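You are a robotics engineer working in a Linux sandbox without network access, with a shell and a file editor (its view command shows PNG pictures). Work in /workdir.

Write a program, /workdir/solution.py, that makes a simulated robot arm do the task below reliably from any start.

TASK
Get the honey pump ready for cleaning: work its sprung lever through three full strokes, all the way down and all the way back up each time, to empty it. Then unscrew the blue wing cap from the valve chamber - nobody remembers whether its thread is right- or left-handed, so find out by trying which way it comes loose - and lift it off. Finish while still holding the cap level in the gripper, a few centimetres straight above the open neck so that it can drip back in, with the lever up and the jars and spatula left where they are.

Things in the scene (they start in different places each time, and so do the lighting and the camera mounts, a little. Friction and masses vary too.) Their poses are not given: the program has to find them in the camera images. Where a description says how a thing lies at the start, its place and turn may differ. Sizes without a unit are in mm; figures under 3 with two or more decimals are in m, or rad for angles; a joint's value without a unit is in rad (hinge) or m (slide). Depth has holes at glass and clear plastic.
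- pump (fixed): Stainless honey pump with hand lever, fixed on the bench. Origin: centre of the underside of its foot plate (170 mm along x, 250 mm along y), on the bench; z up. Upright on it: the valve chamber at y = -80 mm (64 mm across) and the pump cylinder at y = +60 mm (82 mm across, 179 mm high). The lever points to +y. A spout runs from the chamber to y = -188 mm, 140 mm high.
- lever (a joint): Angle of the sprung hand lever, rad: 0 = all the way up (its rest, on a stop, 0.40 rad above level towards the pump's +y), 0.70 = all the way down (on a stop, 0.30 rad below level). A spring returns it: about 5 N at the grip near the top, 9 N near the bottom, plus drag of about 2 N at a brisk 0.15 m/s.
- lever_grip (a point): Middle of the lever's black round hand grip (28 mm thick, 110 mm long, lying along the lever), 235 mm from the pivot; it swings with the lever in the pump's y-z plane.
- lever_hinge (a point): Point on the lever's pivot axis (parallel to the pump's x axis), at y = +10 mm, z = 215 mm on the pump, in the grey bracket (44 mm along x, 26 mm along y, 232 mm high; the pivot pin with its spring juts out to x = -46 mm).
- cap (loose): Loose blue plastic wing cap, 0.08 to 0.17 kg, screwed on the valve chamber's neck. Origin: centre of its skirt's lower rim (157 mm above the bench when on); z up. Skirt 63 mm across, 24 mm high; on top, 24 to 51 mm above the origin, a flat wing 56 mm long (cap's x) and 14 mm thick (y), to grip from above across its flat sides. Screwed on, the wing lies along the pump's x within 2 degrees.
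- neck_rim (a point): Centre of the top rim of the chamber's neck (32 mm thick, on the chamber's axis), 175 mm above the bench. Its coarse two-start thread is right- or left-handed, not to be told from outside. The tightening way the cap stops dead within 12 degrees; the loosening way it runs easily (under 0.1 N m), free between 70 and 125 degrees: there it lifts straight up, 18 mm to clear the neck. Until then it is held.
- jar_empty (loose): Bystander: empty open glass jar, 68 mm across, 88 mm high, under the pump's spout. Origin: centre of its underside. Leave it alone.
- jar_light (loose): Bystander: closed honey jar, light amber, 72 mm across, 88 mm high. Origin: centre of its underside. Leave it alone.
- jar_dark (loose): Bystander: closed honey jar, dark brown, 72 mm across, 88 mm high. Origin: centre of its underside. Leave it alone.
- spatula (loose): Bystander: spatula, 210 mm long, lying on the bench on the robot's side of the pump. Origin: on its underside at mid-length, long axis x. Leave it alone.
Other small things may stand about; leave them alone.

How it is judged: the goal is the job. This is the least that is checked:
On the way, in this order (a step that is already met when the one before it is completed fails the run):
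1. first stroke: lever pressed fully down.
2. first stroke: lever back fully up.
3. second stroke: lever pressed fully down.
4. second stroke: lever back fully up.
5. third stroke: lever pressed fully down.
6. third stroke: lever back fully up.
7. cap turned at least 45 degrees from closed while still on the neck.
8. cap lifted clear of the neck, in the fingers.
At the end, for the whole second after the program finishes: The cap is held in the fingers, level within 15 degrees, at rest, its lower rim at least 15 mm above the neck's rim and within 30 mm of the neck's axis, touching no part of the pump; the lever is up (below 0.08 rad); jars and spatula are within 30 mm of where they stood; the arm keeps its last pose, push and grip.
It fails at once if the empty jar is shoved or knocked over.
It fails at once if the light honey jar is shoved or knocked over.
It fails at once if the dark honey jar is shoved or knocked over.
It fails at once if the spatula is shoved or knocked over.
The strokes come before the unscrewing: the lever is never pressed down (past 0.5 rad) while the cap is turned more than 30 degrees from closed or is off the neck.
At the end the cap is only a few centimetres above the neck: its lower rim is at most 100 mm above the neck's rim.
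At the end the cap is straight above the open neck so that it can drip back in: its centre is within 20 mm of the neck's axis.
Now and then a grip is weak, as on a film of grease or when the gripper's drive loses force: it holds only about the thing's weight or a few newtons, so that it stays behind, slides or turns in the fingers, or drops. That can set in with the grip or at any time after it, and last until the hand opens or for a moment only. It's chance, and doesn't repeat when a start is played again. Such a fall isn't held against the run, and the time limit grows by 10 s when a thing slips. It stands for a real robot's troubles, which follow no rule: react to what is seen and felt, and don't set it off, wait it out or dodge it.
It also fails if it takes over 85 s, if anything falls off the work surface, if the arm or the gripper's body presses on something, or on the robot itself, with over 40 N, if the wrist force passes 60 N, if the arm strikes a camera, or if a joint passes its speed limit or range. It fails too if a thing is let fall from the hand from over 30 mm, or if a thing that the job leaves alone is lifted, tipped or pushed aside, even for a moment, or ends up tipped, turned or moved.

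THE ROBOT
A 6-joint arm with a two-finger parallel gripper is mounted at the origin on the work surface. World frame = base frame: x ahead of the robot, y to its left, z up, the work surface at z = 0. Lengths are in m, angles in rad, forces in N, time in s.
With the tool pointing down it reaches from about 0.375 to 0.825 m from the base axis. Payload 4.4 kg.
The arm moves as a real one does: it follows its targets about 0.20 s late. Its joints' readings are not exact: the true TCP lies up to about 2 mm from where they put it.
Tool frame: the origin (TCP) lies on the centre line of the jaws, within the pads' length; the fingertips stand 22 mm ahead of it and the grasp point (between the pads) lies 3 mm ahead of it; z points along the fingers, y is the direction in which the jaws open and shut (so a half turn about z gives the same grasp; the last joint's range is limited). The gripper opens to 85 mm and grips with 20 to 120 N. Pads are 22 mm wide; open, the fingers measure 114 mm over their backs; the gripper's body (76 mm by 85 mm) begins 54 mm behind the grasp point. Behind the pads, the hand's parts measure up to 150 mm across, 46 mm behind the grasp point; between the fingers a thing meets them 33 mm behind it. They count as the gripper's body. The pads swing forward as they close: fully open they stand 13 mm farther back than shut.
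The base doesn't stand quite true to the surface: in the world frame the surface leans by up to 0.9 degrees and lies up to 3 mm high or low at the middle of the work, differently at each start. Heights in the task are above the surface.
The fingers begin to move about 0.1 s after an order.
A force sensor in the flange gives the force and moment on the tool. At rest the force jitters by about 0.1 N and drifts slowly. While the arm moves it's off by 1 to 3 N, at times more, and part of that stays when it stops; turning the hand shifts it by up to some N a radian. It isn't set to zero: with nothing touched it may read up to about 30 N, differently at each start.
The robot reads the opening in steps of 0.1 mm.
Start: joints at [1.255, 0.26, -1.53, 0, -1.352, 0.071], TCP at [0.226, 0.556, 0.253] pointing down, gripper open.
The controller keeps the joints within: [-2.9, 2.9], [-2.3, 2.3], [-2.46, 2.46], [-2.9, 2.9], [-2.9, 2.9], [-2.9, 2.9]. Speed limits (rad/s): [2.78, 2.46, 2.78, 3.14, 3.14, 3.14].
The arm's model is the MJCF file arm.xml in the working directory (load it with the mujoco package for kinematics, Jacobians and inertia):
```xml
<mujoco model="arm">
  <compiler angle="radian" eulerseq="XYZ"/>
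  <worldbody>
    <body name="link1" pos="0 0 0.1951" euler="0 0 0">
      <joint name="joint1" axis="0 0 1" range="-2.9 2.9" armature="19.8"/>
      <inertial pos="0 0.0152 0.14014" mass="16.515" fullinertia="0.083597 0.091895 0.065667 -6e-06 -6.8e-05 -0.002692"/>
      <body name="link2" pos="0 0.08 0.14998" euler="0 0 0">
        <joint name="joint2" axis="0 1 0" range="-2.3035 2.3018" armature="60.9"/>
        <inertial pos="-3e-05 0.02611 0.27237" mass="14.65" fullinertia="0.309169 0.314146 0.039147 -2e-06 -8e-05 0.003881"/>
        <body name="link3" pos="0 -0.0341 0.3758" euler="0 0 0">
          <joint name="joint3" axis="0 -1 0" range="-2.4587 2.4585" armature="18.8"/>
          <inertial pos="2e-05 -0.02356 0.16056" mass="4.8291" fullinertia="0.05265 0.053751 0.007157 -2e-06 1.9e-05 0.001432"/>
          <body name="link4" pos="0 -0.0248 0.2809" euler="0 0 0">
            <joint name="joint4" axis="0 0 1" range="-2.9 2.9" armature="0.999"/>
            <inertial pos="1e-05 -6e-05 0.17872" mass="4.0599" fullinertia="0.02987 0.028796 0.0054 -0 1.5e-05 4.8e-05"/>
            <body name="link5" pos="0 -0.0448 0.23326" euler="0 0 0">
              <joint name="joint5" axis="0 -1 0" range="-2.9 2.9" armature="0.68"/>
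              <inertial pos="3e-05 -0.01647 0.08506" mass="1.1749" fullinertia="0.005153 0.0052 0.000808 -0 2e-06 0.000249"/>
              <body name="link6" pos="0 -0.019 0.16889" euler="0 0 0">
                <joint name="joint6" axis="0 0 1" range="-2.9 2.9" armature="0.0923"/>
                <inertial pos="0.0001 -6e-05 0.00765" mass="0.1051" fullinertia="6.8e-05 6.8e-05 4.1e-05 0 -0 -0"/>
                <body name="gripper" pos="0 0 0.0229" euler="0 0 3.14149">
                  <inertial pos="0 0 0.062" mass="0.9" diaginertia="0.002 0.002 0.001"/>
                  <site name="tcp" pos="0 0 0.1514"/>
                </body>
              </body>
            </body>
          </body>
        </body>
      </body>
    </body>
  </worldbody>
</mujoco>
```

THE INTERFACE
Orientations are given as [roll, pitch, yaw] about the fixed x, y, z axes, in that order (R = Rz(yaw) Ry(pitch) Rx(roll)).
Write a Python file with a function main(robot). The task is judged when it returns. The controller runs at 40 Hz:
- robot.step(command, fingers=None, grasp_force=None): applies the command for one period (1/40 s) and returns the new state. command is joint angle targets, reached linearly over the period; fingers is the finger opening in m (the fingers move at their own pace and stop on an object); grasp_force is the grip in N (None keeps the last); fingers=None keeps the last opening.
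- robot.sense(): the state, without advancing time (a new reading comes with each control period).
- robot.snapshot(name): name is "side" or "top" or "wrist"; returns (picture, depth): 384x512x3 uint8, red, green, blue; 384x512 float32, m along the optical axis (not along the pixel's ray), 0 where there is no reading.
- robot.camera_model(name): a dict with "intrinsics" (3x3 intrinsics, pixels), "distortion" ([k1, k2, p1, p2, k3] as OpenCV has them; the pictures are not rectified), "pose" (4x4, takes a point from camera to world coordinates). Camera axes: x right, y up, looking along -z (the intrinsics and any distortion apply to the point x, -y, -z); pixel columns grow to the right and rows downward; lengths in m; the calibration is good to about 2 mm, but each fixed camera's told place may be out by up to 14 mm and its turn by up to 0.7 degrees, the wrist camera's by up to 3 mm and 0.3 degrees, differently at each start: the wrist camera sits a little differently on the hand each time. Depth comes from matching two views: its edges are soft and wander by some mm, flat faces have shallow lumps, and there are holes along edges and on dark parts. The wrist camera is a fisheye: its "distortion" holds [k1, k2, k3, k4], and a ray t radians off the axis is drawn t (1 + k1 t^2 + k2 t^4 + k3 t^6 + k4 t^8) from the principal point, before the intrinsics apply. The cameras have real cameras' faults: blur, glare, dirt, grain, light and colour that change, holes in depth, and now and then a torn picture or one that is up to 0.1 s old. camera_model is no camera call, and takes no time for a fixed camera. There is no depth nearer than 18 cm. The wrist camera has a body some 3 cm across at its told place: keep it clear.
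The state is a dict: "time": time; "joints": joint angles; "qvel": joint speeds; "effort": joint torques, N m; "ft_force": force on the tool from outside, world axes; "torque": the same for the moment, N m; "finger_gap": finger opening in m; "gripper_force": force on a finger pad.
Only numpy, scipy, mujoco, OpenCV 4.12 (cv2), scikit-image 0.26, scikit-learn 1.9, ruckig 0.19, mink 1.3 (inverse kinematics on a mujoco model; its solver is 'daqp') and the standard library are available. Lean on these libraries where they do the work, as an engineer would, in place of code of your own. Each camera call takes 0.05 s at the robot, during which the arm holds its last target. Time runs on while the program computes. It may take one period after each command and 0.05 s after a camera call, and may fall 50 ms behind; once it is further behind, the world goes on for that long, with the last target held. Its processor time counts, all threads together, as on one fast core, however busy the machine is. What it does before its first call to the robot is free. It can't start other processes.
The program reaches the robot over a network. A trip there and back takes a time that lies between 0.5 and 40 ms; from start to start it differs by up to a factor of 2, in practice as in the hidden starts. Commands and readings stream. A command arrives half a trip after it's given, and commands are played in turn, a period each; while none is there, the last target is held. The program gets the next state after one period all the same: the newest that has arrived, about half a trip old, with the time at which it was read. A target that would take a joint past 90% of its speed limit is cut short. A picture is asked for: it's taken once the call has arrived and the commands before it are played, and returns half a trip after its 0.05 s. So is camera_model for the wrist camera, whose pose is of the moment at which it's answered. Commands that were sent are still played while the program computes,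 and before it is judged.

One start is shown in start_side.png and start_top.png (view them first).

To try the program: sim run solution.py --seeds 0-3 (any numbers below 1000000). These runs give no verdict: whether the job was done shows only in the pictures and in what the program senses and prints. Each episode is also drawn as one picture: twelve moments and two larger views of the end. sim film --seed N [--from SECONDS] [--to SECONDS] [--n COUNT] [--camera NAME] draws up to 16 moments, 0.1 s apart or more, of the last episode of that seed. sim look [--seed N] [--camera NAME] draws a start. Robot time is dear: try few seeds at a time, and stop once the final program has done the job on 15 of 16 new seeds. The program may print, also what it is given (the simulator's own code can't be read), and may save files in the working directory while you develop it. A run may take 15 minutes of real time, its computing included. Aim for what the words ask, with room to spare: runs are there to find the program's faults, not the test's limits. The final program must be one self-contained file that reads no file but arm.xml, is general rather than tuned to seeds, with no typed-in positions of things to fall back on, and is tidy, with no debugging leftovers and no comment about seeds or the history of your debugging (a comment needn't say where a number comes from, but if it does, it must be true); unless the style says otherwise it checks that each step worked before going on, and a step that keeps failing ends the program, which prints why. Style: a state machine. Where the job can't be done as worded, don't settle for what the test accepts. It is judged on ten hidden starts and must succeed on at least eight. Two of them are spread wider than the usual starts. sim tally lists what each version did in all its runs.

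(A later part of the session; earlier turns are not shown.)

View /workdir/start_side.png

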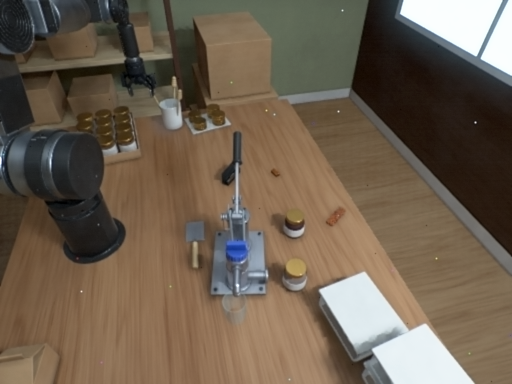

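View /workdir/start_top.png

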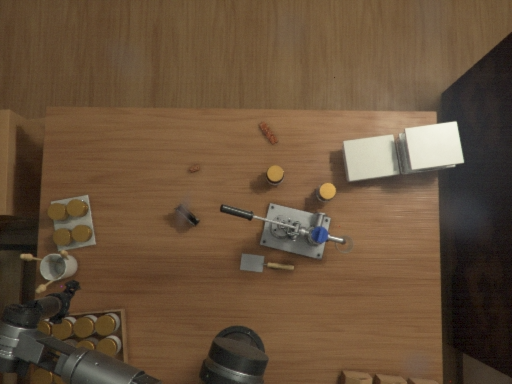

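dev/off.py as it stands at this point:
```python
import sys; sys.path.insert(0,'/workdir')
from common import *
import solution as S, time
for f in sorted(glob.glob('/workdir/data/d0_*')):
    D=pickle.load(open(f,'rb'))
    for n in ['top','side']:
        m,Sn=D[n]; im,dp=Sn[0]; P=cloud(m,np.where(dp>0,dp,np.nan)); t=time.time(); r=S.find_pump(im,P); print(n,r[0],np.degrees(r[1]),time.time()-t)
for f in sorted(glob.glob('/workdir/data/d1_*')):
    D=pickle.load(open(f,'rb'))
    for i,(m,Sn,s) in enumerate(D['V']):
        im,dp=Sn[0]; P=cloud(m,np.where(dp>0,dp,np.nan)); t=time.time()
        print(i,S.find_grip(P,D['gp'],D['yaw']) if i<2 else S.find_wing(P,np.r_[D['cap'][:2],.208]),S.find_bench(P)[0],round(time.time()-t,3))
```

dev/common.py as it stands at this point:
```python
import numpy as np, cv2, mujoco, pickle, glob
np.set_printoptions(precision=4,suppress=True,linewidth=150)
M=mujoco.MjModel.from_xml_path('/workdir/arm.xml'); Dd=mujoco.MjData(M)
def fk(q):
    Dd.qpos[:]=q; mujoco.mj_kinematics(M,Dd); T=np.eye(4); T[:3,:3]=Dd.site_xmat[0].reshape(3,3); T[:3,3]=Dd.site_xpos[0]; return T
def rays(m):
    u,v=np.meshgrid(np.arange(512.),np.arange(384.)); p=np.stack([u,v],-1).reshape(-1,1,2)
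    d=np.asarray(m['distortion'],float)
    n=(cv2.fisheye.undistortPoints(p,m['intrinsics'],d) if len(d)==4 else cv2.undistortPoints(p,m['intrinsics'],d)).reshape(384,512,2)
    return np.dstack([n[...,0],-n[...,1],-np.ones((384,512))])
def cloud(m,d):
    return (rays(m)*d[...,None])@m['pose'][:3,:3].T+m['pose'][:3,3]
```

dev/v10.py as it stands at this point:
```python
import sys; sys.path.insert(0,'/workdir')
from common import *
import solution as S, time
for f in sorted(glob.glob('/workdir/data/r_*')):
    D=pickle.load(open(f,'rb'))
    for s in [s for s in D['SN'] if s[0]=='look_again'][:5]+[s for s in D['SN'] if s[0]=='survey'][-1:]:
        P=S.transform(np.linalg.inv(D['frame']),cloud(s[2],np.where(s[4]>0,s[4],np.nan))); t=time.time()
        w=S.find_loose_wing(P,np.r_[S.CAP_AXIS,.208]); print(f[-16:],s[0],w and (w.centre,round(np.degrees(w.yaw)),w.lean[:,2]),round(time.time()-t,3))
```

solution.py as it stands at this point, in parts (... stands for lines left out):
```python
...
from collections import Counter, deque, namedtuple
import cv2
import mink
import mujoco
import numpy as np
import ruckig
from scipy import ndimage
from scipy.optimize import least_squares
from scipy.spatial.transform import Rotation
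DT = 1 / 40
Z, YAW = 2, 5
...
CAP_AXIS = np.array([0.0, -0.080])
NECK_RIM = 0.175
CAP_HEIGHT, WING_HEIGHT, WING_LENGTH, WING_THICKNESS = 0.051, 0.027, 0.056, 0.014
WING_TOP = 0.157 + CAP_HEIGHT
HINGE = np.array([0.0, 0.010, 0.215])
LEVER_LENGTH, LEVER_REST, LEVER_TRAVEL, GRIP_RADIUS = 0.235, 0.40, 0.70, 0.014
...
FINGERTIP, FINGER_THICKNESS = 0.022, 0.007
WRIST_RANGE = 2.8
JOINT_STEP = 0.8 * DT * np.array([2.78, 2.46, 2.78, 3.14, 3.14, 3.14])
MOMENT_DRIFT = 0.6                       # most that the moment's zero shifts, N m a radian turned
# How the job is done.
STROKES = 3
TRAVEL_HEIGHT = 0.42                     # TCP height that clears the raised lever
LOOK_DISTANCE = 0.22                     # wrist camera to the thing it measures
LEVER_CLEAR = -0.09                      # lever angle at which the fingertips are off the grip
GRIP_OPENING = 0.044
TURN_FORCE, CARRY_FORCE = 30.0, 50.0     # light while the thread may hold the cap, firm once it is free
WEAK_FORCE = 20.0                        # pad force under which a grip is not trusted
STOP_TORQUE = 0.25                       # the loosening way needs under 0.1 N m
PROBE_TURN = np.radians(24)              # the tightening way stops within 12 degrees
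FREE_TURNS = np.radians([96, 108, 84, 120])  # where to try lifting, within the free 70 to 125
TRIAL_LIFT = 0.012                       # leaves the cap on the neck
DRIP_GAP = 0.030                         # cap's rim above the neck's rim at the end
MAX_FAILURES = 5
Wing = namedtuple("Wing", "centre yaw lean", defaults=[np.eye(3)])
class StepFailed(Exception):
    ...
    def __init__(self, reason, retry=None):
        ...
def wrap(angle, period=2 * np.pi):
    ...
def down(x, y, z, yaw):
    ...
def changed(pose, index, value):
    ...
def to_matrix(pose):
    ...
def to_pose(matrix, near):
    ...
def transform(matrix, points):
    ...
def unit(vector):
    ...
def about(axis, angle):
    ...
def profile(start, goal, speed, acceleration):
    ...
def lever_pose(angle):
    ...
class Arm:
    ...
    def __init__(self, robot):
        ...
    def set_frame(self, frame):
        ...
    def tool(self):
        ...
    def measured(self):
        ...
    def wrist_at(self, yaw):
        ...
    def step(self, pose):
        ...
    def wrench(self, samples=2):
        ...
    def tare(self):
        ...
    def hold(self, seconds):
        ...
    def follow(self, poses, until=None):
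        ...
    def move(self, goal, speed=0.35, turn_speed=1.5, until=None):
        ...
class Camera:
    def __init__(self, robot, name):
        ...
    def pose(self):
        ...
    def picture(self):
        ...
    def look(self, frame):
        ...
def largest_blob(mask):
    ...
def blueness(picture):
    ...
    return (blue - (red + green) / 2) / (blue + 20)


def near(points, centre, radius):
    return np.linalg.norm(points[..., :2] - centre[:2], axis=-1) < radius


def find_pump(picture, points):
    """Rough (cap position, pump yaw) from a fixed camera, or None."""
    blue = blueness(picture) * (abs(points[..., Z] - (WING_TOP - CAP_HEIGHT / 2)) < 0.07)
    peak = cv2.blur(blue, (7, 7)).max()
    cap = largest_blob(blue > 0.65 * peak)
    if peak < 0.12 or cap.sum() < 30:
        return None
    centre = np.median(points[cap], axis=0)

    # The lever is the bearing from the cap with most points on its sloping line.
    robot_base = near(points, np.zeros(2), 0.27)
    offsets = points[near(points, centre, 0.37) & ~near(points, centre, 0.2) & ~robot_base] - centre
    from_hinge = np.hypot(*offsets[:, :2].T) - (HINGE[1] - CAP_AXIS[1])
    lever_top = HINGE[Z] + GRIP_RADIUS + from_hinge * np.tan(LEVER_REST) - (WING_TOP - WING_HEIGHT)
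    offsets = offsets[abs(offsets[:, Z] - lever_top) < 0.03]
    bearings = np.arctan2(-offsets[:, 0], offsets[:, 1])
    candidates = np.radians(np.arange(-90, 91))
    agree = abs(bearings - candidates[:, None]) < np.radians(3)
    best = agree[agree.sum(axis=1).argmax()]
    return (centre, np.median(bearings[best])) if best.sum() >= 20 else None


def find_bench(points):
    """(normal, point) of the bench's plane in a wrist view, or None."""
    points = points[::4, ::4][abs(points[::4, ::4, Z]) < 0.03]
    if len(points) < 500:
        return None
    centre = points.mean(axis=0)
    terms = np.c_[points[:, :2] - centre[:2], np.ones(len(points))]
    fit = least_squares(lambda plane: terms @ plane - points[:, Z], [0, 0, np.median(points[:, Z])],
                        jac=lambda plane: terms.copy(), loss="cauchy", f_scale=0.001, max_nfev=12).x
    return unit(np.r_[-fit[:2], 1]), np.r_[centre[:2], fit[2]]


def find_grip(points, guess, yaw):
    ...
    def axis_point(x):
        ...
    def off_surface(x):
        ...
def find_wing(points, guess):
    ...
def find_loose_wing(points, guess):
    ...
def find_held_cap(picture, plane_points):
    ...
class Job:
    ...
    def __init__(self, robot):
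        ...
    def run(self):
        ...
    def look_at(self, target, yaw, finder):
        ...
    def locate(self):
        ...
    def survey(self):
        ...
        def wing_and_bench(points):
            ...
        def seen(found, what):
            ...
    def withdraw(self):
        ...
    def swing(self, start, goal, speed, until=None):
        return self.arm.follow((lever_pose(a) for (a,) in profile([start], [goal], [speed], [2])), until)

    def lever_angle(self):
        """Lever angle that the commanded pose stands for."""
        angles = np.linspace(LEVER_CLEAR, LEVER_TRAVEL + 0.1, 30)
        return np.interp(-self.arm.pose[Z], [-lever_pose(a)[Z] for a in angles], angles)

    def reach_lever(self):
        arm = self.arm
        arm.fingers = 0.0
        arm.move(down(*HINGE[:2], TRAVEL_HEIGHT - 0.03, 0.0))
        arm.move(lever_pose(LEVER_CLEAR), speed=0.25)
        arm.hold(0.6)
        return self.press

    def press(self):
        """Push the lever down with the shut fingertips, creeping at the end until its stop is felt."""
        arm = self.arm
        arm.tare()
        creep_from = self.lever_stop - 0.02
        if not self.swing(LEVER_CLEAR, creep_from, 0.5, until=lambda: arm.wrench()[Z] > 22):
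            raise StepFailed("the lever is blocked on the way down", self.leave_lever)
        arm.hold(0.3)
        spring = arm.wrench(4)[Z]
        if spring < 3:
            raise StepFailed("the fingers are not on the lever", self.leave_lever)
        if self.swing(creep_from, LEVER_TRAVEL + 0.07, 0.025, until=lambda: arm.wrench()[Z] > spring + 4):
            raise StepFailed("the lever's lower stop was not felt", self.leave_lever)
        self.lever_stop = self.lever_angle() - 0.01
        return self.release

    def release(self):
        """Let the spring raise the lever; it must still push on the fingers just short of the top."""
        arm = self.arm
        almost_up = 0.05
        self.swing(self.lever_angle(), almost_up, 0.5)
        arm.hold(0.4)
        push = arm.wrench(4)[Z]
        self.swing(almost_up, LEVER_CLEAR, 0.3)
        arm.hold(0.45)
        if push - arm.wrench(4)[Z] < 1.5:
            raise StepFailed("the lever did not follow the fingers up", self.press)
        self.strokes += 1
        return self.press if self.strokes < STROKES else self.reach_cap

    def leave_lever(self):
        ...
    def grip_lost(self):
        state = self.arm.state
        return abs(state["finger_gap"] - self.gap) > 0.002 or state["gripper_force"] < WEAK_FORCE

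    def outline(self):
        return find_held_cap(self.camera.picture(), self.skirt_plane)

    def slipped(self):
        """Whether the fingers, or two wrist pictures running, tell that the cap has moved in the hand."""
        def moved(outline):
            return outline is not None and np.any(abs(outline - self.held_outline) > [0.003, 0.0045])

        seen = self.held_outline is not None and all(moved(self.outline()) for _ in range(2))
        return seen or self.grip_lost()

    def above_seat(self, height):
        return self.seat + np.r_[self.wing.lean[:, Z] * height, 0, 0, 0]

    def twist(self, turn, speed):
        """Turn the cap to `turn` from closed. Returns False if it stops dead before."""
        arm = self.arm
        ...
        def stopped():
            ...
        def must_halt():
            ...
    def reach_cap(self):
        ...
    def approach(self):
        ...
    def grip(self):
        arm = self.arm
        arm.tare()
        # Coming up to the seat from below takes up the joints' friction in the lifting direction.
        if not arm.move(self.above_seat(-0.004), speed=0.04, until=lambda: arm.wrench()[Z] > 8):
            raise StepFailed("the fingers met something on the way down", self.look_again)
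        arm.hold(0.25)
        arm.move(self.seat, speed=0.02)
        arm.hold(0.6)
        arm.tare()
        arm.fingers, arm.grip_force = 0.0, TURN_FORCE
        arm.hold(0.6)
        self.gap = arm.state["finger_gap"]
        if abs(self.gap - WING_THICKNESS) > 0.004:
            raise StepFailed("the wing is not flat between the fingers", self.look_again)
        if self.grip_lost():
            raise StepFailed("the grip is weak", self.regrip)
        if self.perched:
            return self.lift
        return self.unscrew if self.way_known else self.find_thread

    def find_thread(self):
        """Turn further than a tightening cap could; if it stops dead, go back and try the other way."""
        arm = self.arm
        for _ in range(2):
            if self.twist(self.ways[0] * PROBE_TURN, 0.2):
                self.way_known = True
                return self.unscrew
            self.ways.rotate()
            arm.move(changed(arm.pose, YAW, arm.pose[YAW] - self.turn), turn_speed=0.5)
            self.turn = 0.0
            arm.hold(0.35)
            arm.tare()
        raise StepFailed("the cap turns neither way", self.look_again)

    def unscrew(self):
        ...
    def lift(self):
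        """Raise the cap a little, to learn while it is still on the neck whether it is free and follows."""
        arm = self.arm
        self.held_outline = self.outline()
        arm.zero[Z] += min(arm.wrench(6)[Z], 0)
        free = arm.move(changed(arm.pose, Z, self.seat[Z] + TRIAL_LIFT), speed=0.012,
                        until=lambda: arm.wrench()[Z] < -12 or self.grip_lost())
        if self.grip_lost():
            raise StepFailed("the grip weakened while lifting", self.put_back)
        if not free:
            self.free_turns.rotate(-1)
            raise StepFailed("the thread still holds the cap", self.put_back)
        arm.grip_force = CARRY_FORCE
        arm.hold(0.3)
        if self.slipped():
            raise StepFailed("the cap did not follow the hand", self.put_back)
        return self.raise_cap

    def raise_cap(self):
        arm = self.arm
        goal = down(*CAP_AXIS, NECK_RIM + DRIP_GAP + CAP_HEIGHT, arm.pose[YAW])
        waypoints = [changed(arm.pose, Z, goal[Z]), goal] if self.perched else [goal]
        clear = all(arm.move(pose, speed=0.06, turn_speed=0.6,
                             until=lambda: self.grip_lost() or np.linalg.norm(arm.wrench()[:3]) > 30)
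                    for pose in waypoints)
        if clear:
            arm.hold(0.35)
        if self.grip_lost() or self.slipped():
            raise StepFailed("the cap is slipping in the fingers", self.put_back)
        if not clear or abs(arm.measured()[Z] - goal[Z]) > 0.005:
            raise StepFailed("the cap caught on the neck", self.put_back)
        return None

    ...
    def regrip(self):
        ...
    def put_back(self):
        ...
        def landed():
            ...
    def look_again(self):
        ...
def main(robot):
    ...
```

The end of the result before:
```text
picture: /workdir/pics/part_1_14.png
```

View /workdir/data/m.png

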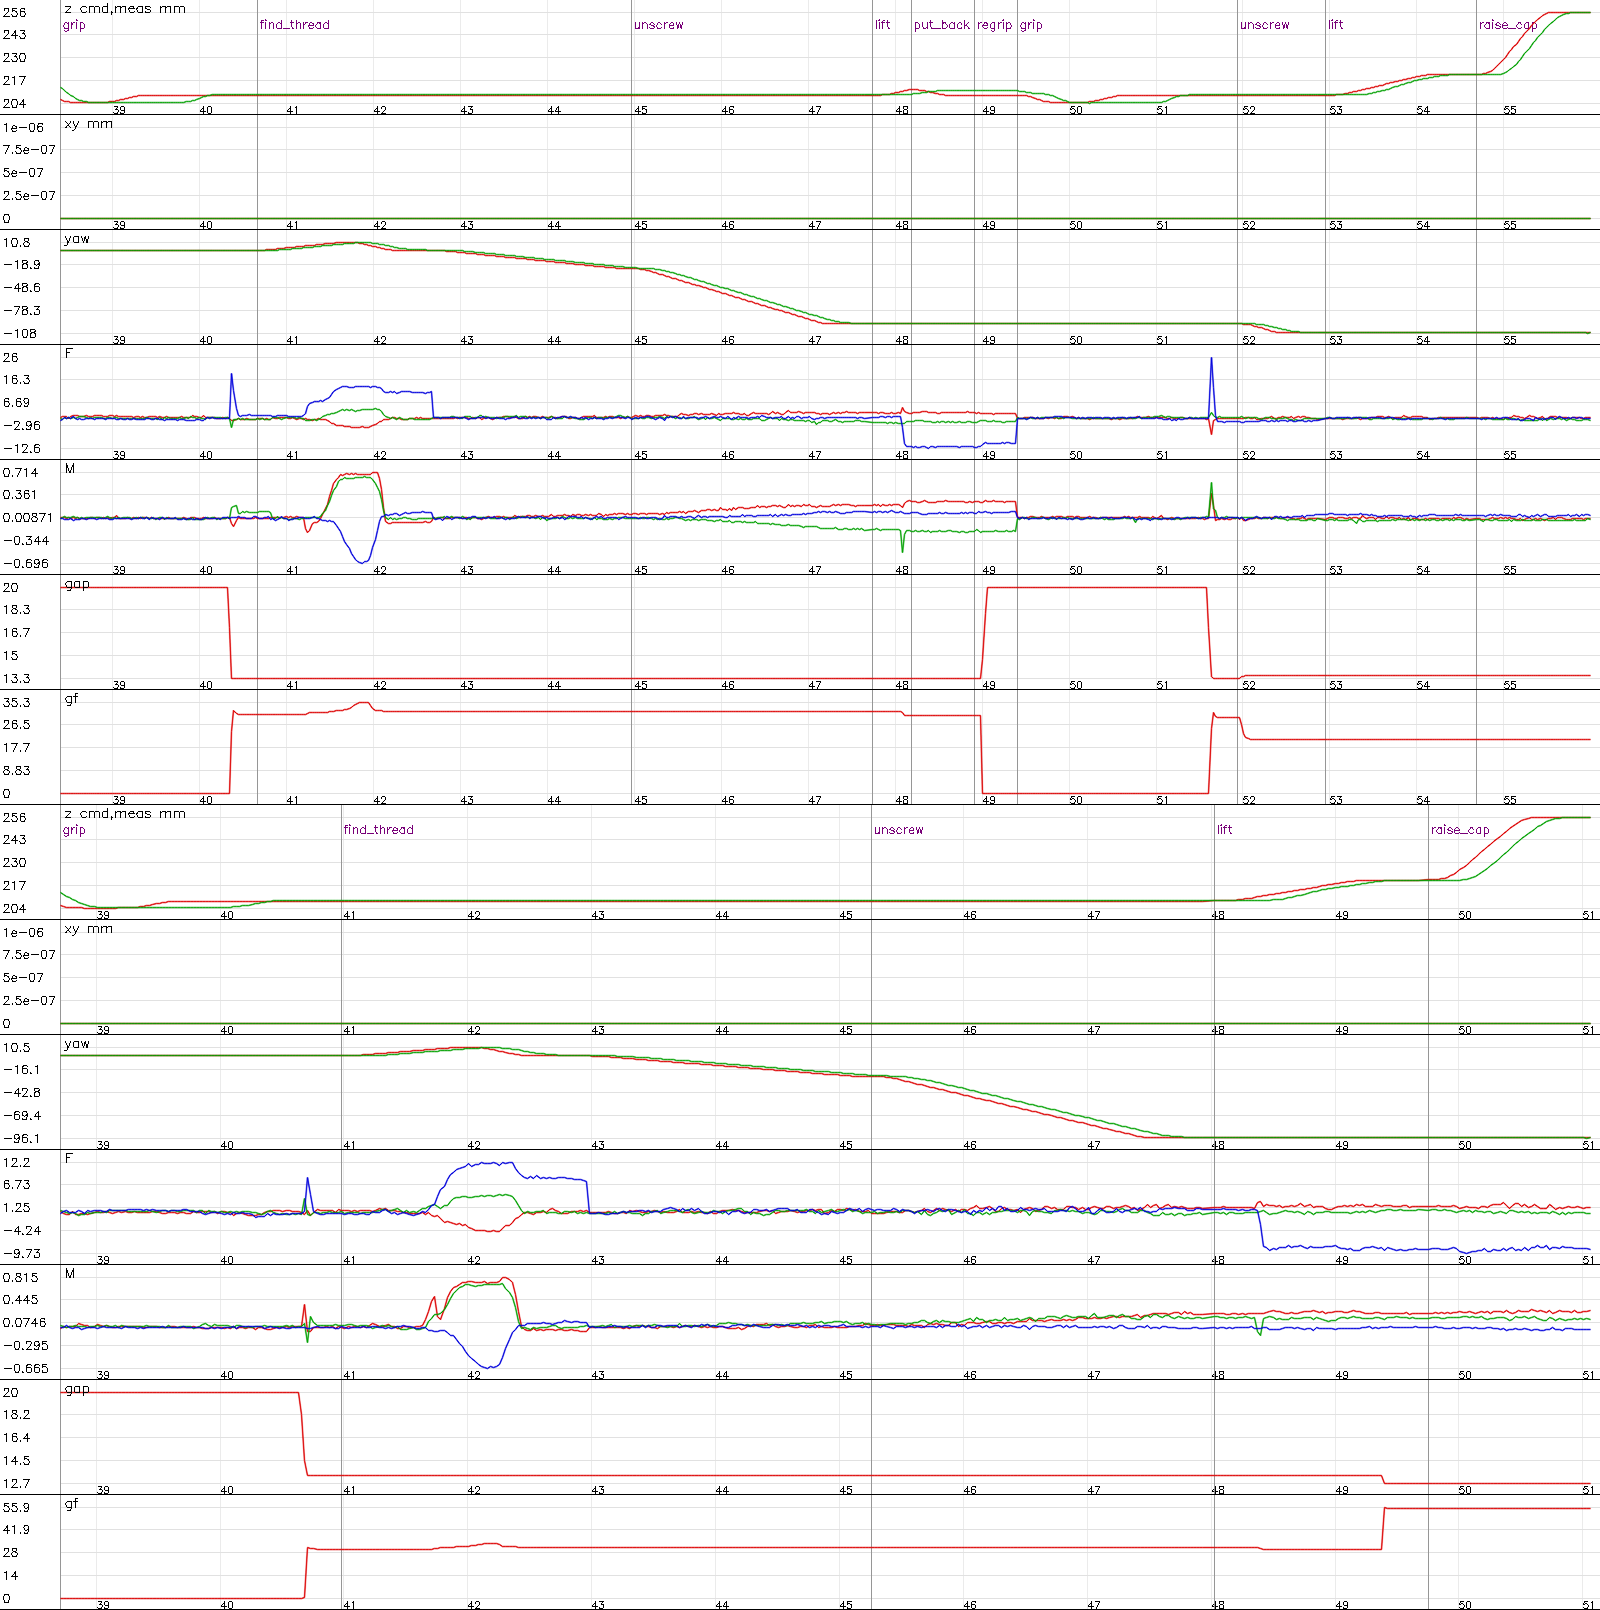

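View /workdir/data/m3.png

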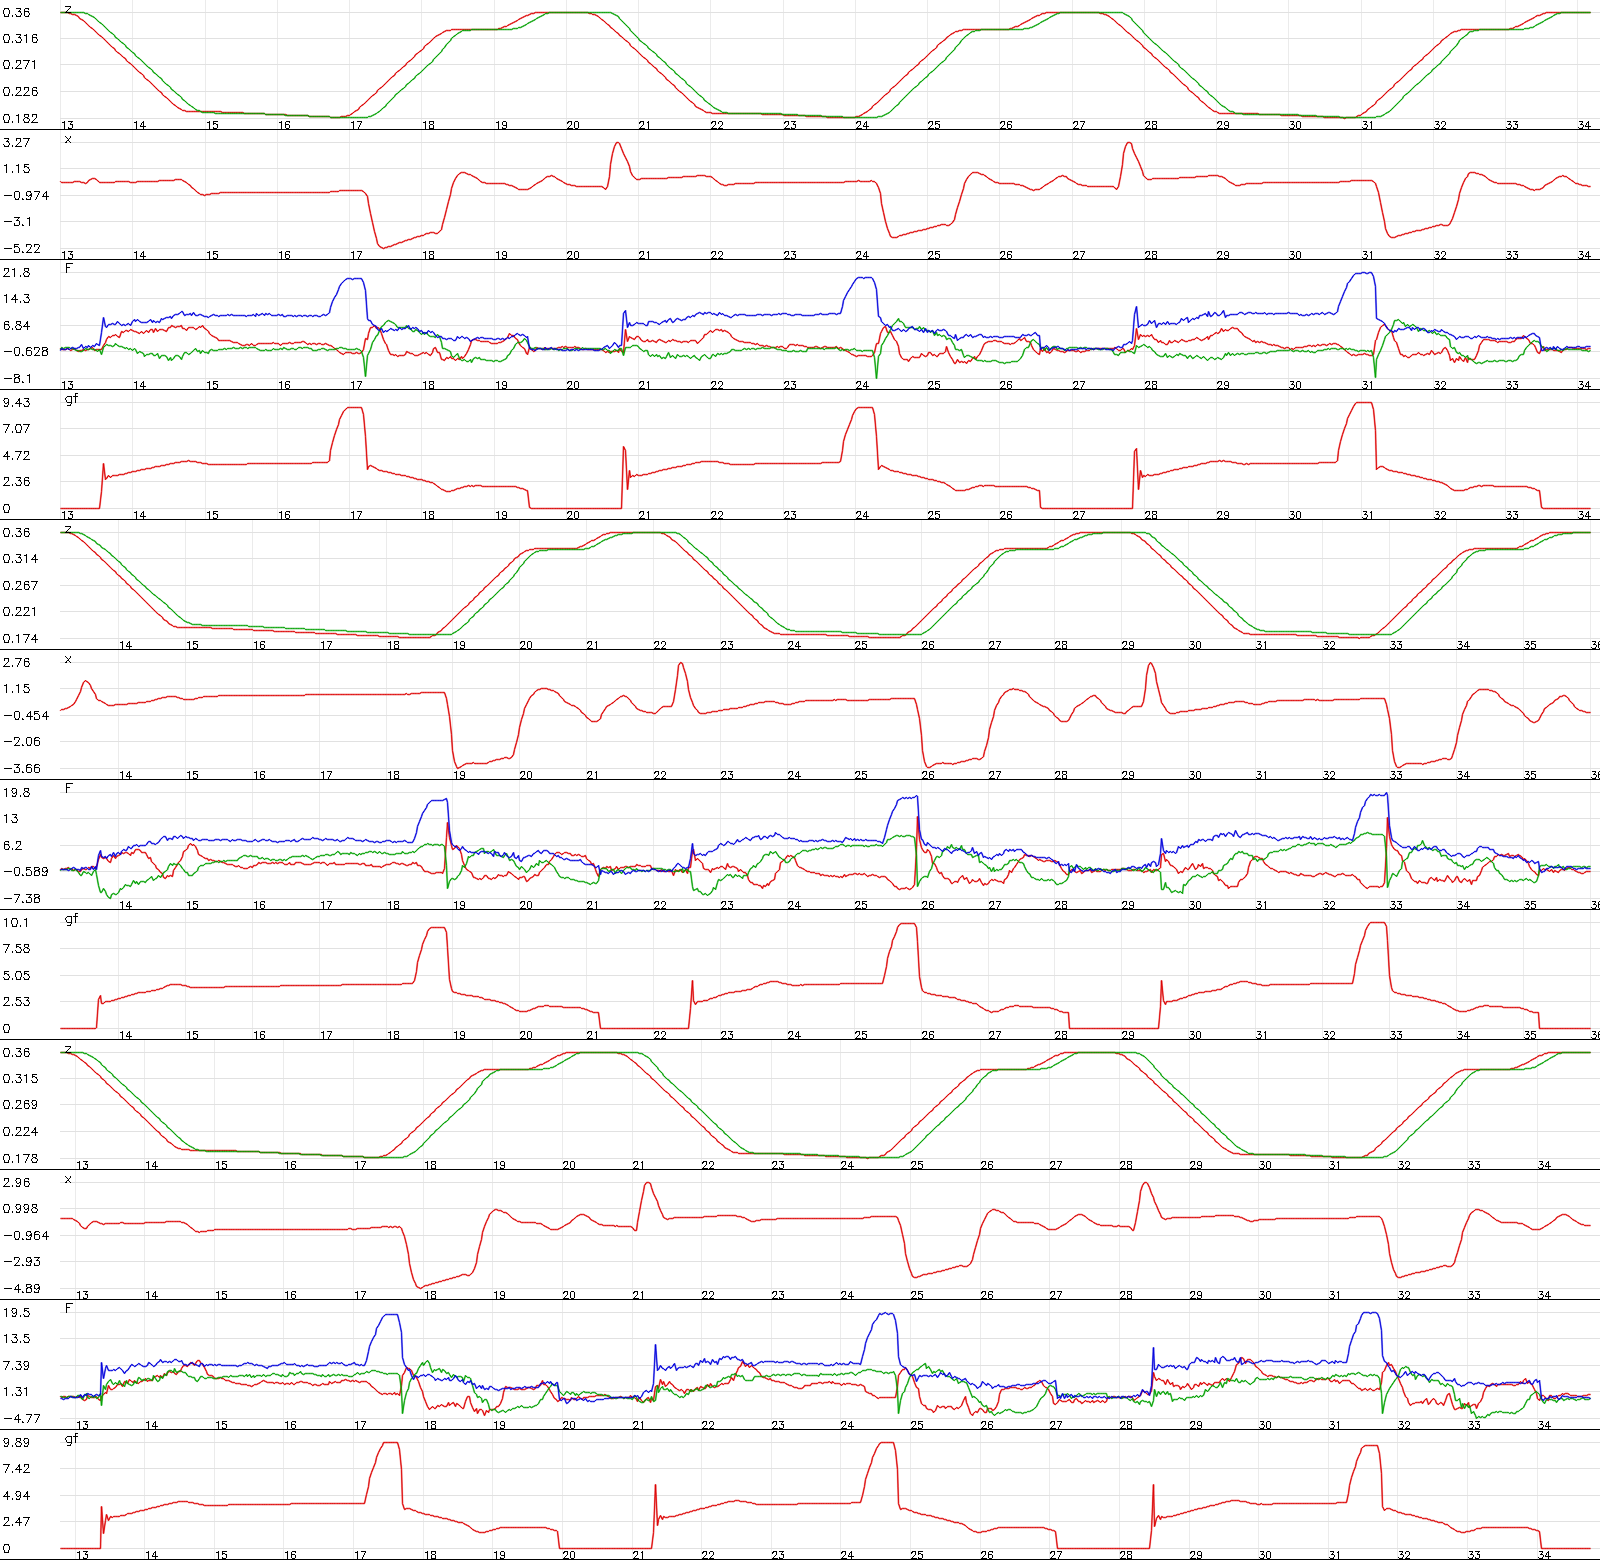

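```bash
cd /workdir; python - <<'E'
s=open('solution.py').read()
def rep(a,b):
    global s
    assert s.count(a)==1,(s.count(a),a); s=s.replace(a,b)
def between(a,b,new):
    global s
    i=s.index(a); j=s.index(b,i); s=s[:i]+new+s[j:]
rep('''            arm.hold(0.35)
            arm.tare()
''','''            arm.hold(0.35)
            arm.zero[YAW] += arm.wrench(4)[YAW]
''')
rep("WEAK_FORCE = 20.0                        # pad force under which a grip is not trusted",
    "WEAK_SHARE = 0.8                         # of the ordered force; a weaker grip is not trusted")
rep('''        state = self.arm.state
        return abs(state["finger_gap"] - self.gap) > 0.002 or state["gripper_force"] < WEAK_FORCE
''','''        state = self.arm.state
        return (abs(state["finger_gap"] - self.gap) > 0.002
                or state["gripper_force"] < WEAK_SHARE * self.arm.grip_force)
''')
rep('''        if self.slipped():
            raise StepFailed("the cap did not follow the hand", self.put_back)''','''        if self.slipped():
            raise StepFailed("the cap is not held firmly", self.put_back)''')
rep("        if self.grip_lost() or self.slipped():","        if self.slipped():")
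between('        seen = self.held_outline is not None','    def above_seat','''        return self.grip_lost() or (self.held_outline is not None and all(moved(self.outline()) for _ in range(2)))

''')
rep('''    def reach_lever(self):''','''    def lever_push(self, angle, samples=2):
        """Force on the fingers square to the lever, which friction along it does not change."""
        return self.arm.wrench(samples)[:3] @ about("x", LEVER_REST - angle)[:, Z]

    def reach_lever(self):''')
rep("spring = arm.wrench(4)[Z]","spring = self.lever_push(LEVER_TRAVEL, 4)")
rep('''        if self.swing(creep_from, LEVER_TRAVEL + 0.07, 0.025, until=lambda: arm.wrench()[Z] > spring + 4):''',
'''        if self.swing(creep_from, LEVER_TRAVEL + 0.09, 0.025,
                      until=lambda: self.lever_push(LEVER_TRAVEL) > spring + 4):''')
rep("push = arm.wrench(4)[Z]","push = self.lever_push(almost_up, 4)")
rep("if push - arm.wrench(4)[Z] < 1.5:","if push - self.lever_push(almost_up, 4) < 1.5:")
between('def find_pump','def find_bench','''def lever_bearings(points, cap):
    """Bearings from `cap` of the largest set of points that lie on one raised lever's sloping line."""
    robot_base = near(points, np.zeros(2), 0.27)
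    offsets = points[near(points, cap, 0.37) & ~near(points, cap, 0.2) & ~robot_base] - cap
    from_hinge = np.hypot(*offsets[:, :2].T) - (HINGE[1] - CAP_AXIS[1])
    lever_top = HINGE[Z] + GRIP_RADIUS + from_hinge * np.tan(LEVER_REST) - (WING_TOP - WING_HEIGHT)
    offsets = offsets[abs(offsets[:, Z] - lever_top) < 0.03]
    bearings = np.arctan2(-offsets[:, 0], offsets[:, 1])
    agree = abs(bearings - np.radians(np.arange(-90, 91))[:, None]) < np.radians(3)
    return bearings[agree[agree.sum(axis=1).argmax()]]


def find_pump(picture, points):
    """Rough (cap position, pump yaw) from a fixed camera: a blue thing with a lever beside it, or None."""
    possible = near(points, np.zeros(2), 0.95) & (abs(points[..., Z] - (WING_TOP - CAP_HEIGHT / 2)) < 0.07)
    blue = blueness(picture) * possible
    labels = ndimage.label(blue > np.clip(0.65 * cv2.blur(blue, (7, 7)).max(), 0.1, 0.3))[0]
    sizes = np.bincount(labels.ravel())[1:]
    caps = [np.median(points[labels == k + 1], axis=0) for k in np.argsort(-sizes)[:4] if sizes[k] >= 30]
    cap, bearings = max(((cap, lever_bearings(points, cap)) for cap in caps),
                        key=lambda found: len(found[1]), default=(None, []))
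    return (cap, np.median(bearings)) if len(bearings) >= 20 else None


''')
open('solution.py','w').write(s)
E
python dev/off.py | head -12
cat > dev/v13.py <<'E'
import sys; sys.path.insert(0,'/workdir')
from common import *
import solution as S
for f in sorted(glob.glob('/workdir/data/r_*')):
    D=pickle.load(open(f,'rb')); L=D['LOG']; s=D['SN'][0]
    r=S.find_pump(s[3],cloud(s[2],np.where(s[4]>0,s[4],np.nan))); F=D['frame']
    print(f[-16:],'rough err',(r[0][:2]-S.transform(F,np.array([0,-.08,.19]))[:2]).round(3),np.degrees(r[1]-np.arctan2(F[1,0],F[0,0])).round(1),end=' ')
    g=[l[6] for l in L if l[0] in('find_thread','unscrew','lift')]; print('min pad %.1f'%min(g),'carry %.0f'%L[-1][6],end=' ')
    n=S.about('x',.35)[:,2]; ends=[i for i in range(len(L)-1) if L[i][0]=='release' and L[i+1][0]!='release']; o=[]
    for e in ends:
        k=[i for i in range(e-70,e-20) if np.allclose(L[i][2],L[i-1][2]) and L[i][2][2]<.34][-1]
        o.append((np.mean([L[j][4][:3] for j in range(k-3,k+1)],0)-np.mean([L[j][4][:3] for j in range(e-3,e+1)],0))@n)
    print('push',np.round(o,1))
E
python dev/v13.py; sed -n '/^class Job/,$p' solution.py
```

View /workdir/pics/part_1_14.png

```text
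top [ 0.5172 -0.1691  0.189 ] -15.290829830186565 0.023679018020629883
side [ 0.5148 -0.1799  0.1875] -13.450696498749291 0.02376413345336914
top [ 0.4587 -0.1635  0.1962] 3.355271768424101 0.0233306884765625
side [ 0.4644 -0.1576  0.1694] 3.12264262984196 0.023409366607666016
top [ 0.4404 -0.0481  0.1804] 14.811644389990102 0.023318052291870117
side [ 0.4555 -0.0849  0.1767] 14.965834877820784 0.02336430549621582
top [ 0.5318 -0.1027  0.1825] -17.35561126003252 0.024155616760253906
side [ 0.516  -0.1153  0.1799] -16.461605516088376 0.023367643356323242
top [ 0.5434 -0.1128  0.1731] -15.534977166668835 0.022372007369995117
side [ 0.5448 -0.1255  0.1813] -13.980890042934341 0.023772716522216797
top [ 0.6256 -0.1496  0.166 ] -7.641485613025245 0.023423194885253906
side [ 0.6179 -0.1563  0.1854] -7.299961515118148 0.022528886795043945
0.496_-0.095.pkl rough err [-0.001  0.009] 0.1 min pad 30.1 carry 55 push [3.3 4.2 4. ]
0.543_-0.020.pkl rough err [0.004 0.012] -0.2 min pad 29.9 carry 55 push [4.2 3.6 3.9]
0.550_-0.152.pkl rough err [-0.019  0.003] 0.1 min pad 29.6 carry 55 push [4.2 4.5 3.1]
0.569_-0.194.pkl rough err [-0.019  0.017] -0.9 min pad 29.8 carry 56 push [3.5 3.8 3.6]
0.614_-0.133.pkl rough err [0.003 0.015] -0.1 min pad 30.0 carry 55 push [3.8 4.4 3. ]
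0.625_-0.059.pkl rough err [0.017 0.013] -0.3 min pad 20.8 carry 21 push [3.4 3.6 3.7]
0.626_-0.186.pkl rough err [-0.004  0.016] 0.4 min pad 30.0 carry 55 push [3.6 4.2 3.8]
_0.632_0.003.pkl rough err [-0.009 -0.017] -0.1 min pad 29.7 carry 55 push [3.5 3.1 4.2]
class Job:
    """State machine: each state does one step, checks it and returns the next state."""

    def __init__(self, robot):
        self.arm = Arm(robot)
        self.fixed_cameras = [Camera(robot, "top"), Camera(robot, "side")]
        self.camera = Camera(robot, "wrist")
        self.mount = np.linalg.inv(self.arm.tool()) @ self.camera.pose()
        self.mount_error = np.zeros(3)
        rays = self.camera.rays @ self.mount[:3, :3].T
        self.skirt_plane = self.mount[:3, 3] + rays * (WING_HEIGHT - self.mount[Z, 3]) / rays[..., Z:]
        self.home = changed(self.arm.pose, Z, TRAVEL_HEIGHT)

        self.rough = None                # (cap position, pump yaw) from a fixed camera
        self.strokes = 0
        self.lever_stop = LEVER_TRAVEL - 0.02
        self.wing = Wing(np.r_[CAP_AXIS, WING_TOP], 0.0)
        self.perched = False             # the cap lies on top of the thread, not down in it
        self.ways = deque([1, -1])       # directions about z; the first is the one to turn
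        self.way_known = False
        self.turn = 0.0                  # cap's angle from closed
        self.free_turns = deque(FREE_TURNS)
        self.seat = None                 # pose at which the fingers close on the wing
        self.gap = None                  # their opening then
        self.held_outline = None         # the cap in the wrist camera before it is lifted

    def run(self):
        state, failures = self.locate, Counter()
        while state:
            try:
                state = state()
            except StepFailed as failure:
                name = state.__name__
                failures[name] += 1
                if failure.retry is None or failures[name] >= MAX_FAILURES:
                    print(f"Giving up in {name}: {failure}")
                    return
                print(f"{self.arm.state['time']:.1f} s, {name}: {failure}; trying again")
                state = failure.retry
        print(f"Done at {self.arm.state['time']:.1f} s: {self.strokes} strokes, "
              f"{'right' if self.ways[0] > 0 else 'left'}-handed thread, cap held above the neck")

    # ---- finding the pump

    def look_at(self, target, yaw, finder):
        """Bring the wrist camera straight above `target`; returns what `finder` sees, or None."""
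        pose = down(0, 0, 0, yaw)
        pose[:3] = target + [0, 0, LOOK_DISTANCE] - transform(to_matrix(pose), self.mount[:3, 3])
        self.arm.move(pose)
        self.arm.hold(0.5)
        for _ in range(3):
            found = finder(self.camera.look(self.arm.frame)[1])
            if found is not None:
                return found
            self.arm.hold(0.1)
        return None

    def locate(self):
        for camera in self.fixed_cameras:
            self.rough = find_pump(*camera.look(np.eye(4)))
            if self.rough:
                return self.survey
        self.arm.hold(0.3)
        raise StepFailed("the fixed cameras do not show the pump", self.locate)

    def survey(self):
        """Measure the pump's frame from the lever's grip, the cap's wing and the bench."""
        arm = self.arm
        cap, yaw = self.rough
        reach = HINGE[1] - CAP_AXIS[1] + LEVER_LENGTH * np.cos(LEVER_REST)
        grip_guess = np.r_[cap[:2], HINGE[Z] + LEVER_LENGTH * np.sin(LEVER_REST)] + about("z", yaw) @ [0, reach, 0]
        cap_guess = np.r_[cap[:2], WING_TOP]

        def wing_and_bench(points):
            wing, bench = find_wing(points, cap_guess), find_bench(points)
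            return (wing.centre, bench[0]) if wing and bench else None

        def seen(found, what):
            if found is None:
                self.fixed_cameras.reverse()
                raise StepFailed(f"the wrist camera does not show the {what}", self.withdraw)
            return found

        arm.move(changed(arm.pose, Z, TRAVEL_HEIGHT))
        grip = seen(self.look_at(grip_guess + [0, 0, 0.015], yaw,
                                 lambda points: find_grip(points, grip_guess, yaw)), "lever's grip")
        arm.move(down(*(cap_guess - about("z", yaw) @ [0, 0.03, 0])[:2], TRAVEL_HEIGHT - 0.03, yaw + np.pi / 2))
        # Two views half a turn apart cancel the camera mount's error, and measure it.
        first, second = (seen(self.look_at(cap_guess, yaw + side * np.pi / 2, wing_and_bench), "cap")
                         for side in (1, -1))
        wing, up = (first[0] + second[0]) / 2, unit(first[1] + second[1])
        self.mount_error = about("z", -yaw - np.pi / 2) @ (first[0] - wing)
        grip = grip - about("z", yaw) @ self.mount_error
        if np.linalg.norm(self.mount_error) > 0.008 or abs(np.hypot(*(grip - wing)[:2]) - reach) > 0.03:
            raise StepFailed("the views of the pump disagree", self.withdraw)

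        across = unit(np.cross(grip - wing, up))
        frame = np.eye(4)
        frame[:3, :3] = np.c_[across, np.cross(up, across), up]
        frame[:3, 3] = wing - frame[:3, :3] @ self.wing.centre
        arm.set_frame(frame)
        return self.reach_lever

    def withdraw(self):
        """Take the hand back out of the fixed cameras' view of the pump."""
        arm = self.arm
        arm.move(changed(arm.pose, Z, TRAVEL_HEIGHT))
        arm.move(self.home)
        arm.hold(0.3)
        return self.locate

    # ---- the lever

    def swing(self, start, goal, speed, until=None):
        return self.arm.follow((lever_pose(a) for (a,) in profile([start], [goal], [speed], [2])), until)

    def lever_angle(self):
        """Lever angle that the commanded pose stands for."""
        angles = np.linspace(LEVER_CLEAR, LEVER_TRAVEL + 0.1, 30)
        return np.interp(-self.arm.pose[Z], [-lever_pose(a)[Z] for a in angles], angles)

    def lever_push(self, angle, samples=2):
        """Force on the fingers square to the lever, which friction along it does not change."""
        return self.arm.wrench(samples)[:3] @ about("x", LEVER_REST - angle)[:, Z]

    def reach_lever(self):
        arm = self.arm
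        arm.fingers = 0.0
        arm.move(down(*HINGE[:2], TRAVEL_HEIGHT - 0.03, 0.0))
        arm.move(lever_pose(LEVER_CLEAR), speed=0.25)
        arm.hold(0.6)
        return self.press

    def press(self):
        """Push the lever down with the shut fingertips, creeping at the end until its stop is felt."""
        arm = self.arm
        arm.tare()
        creep_from = self.lever_stop - 0.02
        if not self.swing(LEVER_CLEAR, creep_from, 0.5, until=lambda: arm.wrench()[Z] > 22):
            raise StepFailed("the lever is blocked on the way down", self.leave_lever)
        arm.hold(0.3)
        spring = self.lever_push(LEVER_TRAVEL, 4)
        if spring < 3:
            raise StepFailed("the fingers are not on the lever", self.leave_lever)
        if self.swing(creep_from, LEVER_TRAVEL + 0.09, 0.025,
                      until=lambda: self.lever_push(LEVER_TRAVEL) > spring + 4):
            raise StepFailed("the lever's lower stop was not felt", self.leave_lever)
        self.lever_stop = self.lever_angle() - 0.01
        return self.release

    def release(self):
        """Let the spring raise the lever; it must still push on the fingers just short of the top."""
        arm = self.arm
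        almost_up = 0.05
        self.swing(self.lever_angle(), almost_up, 0.5)
        arm.hold(0.4)
        push = self.lever_push(almost_up, 4)
        self.swing(almost_up, LEVER_CLEAR, 0.3)
        arm.hold(0.45)
        if push - self.lever_push(almost_up, 4) < 1.5:
            raise StepFailed("the lever did not follow the fingers up", self.press)
        self.strokes += 1
        return self.press if self.strokes < STROKES else self.reach_cap

    def leave_lever(self):
        self.swing(self.lever_angle(), LEVER_CLEAR, 0.3)
        self.arm.hold(0.5)
        return self.press

    # ---- the cap

    def grip_lost(self):
        state = self.arm.state
        return (abs(state["finger_gap"] - self.gap) > 0.002
                or state["gripper_force"] < WEAK_SHARE * self.arm.grip_force)

    def outline(self):
        return find_held_cap(self.camera.picture(), self.skirt_plane)

    def slipped(self):
        """Whether the fingers, or two wrist pictures running, tell that the cap has moved in the hand."""
        def moved(outline):
            return outline is not None and np.any(abs(outline - self.held_outline) > [0.003, 0.0045])

        return self.grip_lost() or (self.held_outline is not None and all(moved(self.outline()) for _ in range(2)))

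    def above_seat(self, height):
        return self.seat + np.r_[self.wing.lean[:, Z] * height, 0, 0, 0]

    def twist(self, turn, speed):
        """Turn the cap to `turn` from closed. Returns False if it stops dead before."""
        arm = self.arm
        way, start, drift = np.sign(turn - self.turn), arm.pose[YAW], MOMENT_DRIFT * speed * DT

        def stopped():
            return -way * arm.wrench()[YAW] > STOP_TORQUE

        def must_halt():
            arm.zero[YAW] += np.clip(arm.wrench()[YAW], -drift, drift)
            return stopped() or self.grip_lost()

        free = arm.move(changed(arm.pose, YAW, start + turn - self.turn), turn_speed=speed, until=must_halt)
        self.turn += arm.pose[YAW] - start
        if self.grip_lost():
            raise StepFailed("the grip weakened while turning", self.regrip)
        return free

    def reach_cap(self):
        arm = self.arm
        arm.fingers = GRIP_OPENING
        arm.move(down(*CAP_AXIS, arm.pose[Z] + 0.01, 0.0))
        return self.approach

    def approach(self):
        """Line the open fingers up above the wing, half a turn round if the wrist needs the room."""
        arm = self.arm
        to_go = self.ways[0] * FREE_TURNS[0] - self.turn if self.way_known else 0.0
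        yaws = [yaw for yaw in wrap(self.wing.yaw, np.pi) + np.pi * np.arange(-1, 2)
                if max(abs(arm.wrist_at(yaw)), abs(arm.wrist_at(yaw + to_go))) < WRIST_RANGE - 0.1]
        if not yaws:
            raise StepFailed("the wrist has no room for the turn")
        yaw = min(yaws, key=lambda yaw: abs(yaw - arm.pose[YAW]))
        upright = down(*self.wing.centre, yaw)
        seat = to_matrix(upright)
        seat[:3, :3] = self.wing.lean @ seat[:3, :3]
        self.seat = to_pose(seat, upright)
        arm.move(self.above_seat(0.04), speed=0.2)
        arm.hold(0.3)
        return self.grip

    def grip(self):
        arm = self.arm
        arm.tare()
        # Coming up to the seat from below takes up the joints' friction in the lifting direction.
        if not arm.move(self.above_seat(-0.004), speed=0.04, until=lambda: arm.wrench()[Z] > 8):
            raise StepFailed("the fingers met something on the way down", self.look_again)
        arm.hold(0.25)
        arm.move(self.seat, speed=0.02)
        arm.hold(0.6)
        arm.tare()
        arm.fingers, arm.grip_force = 0.0, TURN_FORCE
        arm.hold(0.6)
        self.gap = arm.state["finger_gap"]
        if abs(self.gap - WING_THICKNESS) > 0.004:
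            raise StepFailed("the wing is not flat between the fingers", self.look_again)
        if self.grip_lost():
            raise StepFailed("the grip is weak", self.regrip)
        if self.perched:
            return self.lift
        return self.unscrew if self.way_known else self.find_thread

    def find_thread(self):
        """Turn further than a tightening cap could; if it stops dead, go back and try the other way."""
        arm = self.arm
        for _ in range(2):
            if self.twist(self.ways[0] * PROBE_TURN, 0.2):
                self.way_known = True
                return self.unscrew
            self.ways.rotate()
            arm.move(changed(arm.pose, YAW, arm.pose[YAW] - self.turn), turn_speed=0.5)
            self.turn = 0.0
            arm.hold(0.35)
            arm.zero[YAW] += arm.wrench(4)[YAW]
        raise StepFailed("the cap turns neither way", self.look_again)

    def unscrew(self):
        arm = self.arm
        turn = self.ways[0] * self.free_turns[0]
        if abs(arm.wrist_at(arm.pose[YAW] + turn - self.turn)) > WRIST_RANGE:
            raise StepFailed("the wrist has no room for the turn", self.look_again)
        if not self.twist(turn, 0.6):
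            self.way_known = abs(self.turn) > 2 * PROBE_TURN
            raise StepFailed("the cap jammed", self.look_again)
        arm.hold(0.3)
        return self.lift

    def lift(self):
        """Raise the cap a little, to learn while it is still on the neck whether it is free and follows."""
        arm = self.arm
        self.held_outline = self.outline()
        arm.zero[Z] += min(arm.wrench(6)[Z], 0)
        free = arm.move(changed(arm.pose, Z, self.seat[Z] + TRIAL_LIFT), speed=0.012,
                        until=lambda: arm.wrench()[Z] < -12 or self.grip_lost())
        if self.grip_lost():
            raise StepFailed("the grip weakened while lifting", self.put_back)
        if not free:
            self.free_turns.rotate(-1)
            raise StepFailed("the thread still holds the cap", self.put_back)
        arm.grip_force = CARRY_FORCE
        arm.hold(0.3)
        if self.slipped():
            raise StepFailed("the cap is not held firmly", self.put_back)
        return self.raise_cap

    def raise_cap(self):
        arm = self.arm
        goal = down(*CAP_AXIS, NECK_RIM + DRIP_GAP + CAP_HEIGHT, arm.pose[YAW])
        waypoints = [changed(arm.pose, Z, goal[Z]), goal] if self.perched else [goal]
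        clear = all(arm.move(pose, speed=0.06, turn_speed=0.6,
                             until=lambda: self.grip_lost() or np.linalg.norm(arm.wrench()[:3]) > 30)
                    for pose in waypoints)
        if clear:
            arm.hold(0.35)
        if self.slipped():
            raise StepFailed("the cap is slipping in the fingers", self.put_back)
        if not clear or abs(arm.measured()[Z] - goal[Z]) > 0.005:
            raise StepFailed("the cap caught on the neck", self.put_back)
        return None

    # ---- recovery

    def regrip(self):
        """Open the fingers round the wing where it stands, to close them afresh."""
        arm = self.arm
        arm.fingers = GRIP_OPENING
        arm.hold(0.5)
        self.seat[YAW] = arm.pose[YAW]
        return self.grip

    def put_back(self):
        """Lower the cap, if it is still in the fingers, until the neck carries it."""
        arm = self.arm
        left_neck = self.perched or arm.pose[Z] > self.seat[Z] + TRIAL_LIFT + 0.002

        def landed():
            touching = arm.wrench()[Z] > 6
            if touching or arm.pose[Z] < self.seat[Z] + 0.018:
                arm.grip_force = TURN_FORCE
            return touching or arm.state["finger_gap"] < WING_THICKNESS / 2

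        arm.move(changed(arm.pose, Z, self.seat[Z]), speed=0.025, until=landed)
        arm.hold(0.2)
        return self.look_again if left_neck else self.regrip

    def look_again(self):
        """Let go, and measure how the cap now sits."""
        arm = self.arm
        arm.fingers = GRIP_OPENING
        arm.hold(0.5)
        arm.move(changed(arm.pose, Z, WING_TOP + 0.08), speed=0.15)
        guess, yaw = np.r_[CAP_AXIS, WING_TOP], arm.pose[YAW]
        wing = self.look_at(guess, yaw, lambda points: find_loose_wing(points, guess))
        if wing is None:
            raise StepFailed("the cap is not to be seen on the neck", self.look_again)
        self.wing = wing._replace(centre=wing.centre - about("z", yaw) @ self.mount_error)
        self.perched = wing.lean[Z, Z] < 1 or wing.centre[Z] > WING_TOP + 0.005
        self.turn += wrap(wing.yaw - self.turn, np.pi)
        return self.approach


def main(robot):
    Job(robot).run()
```

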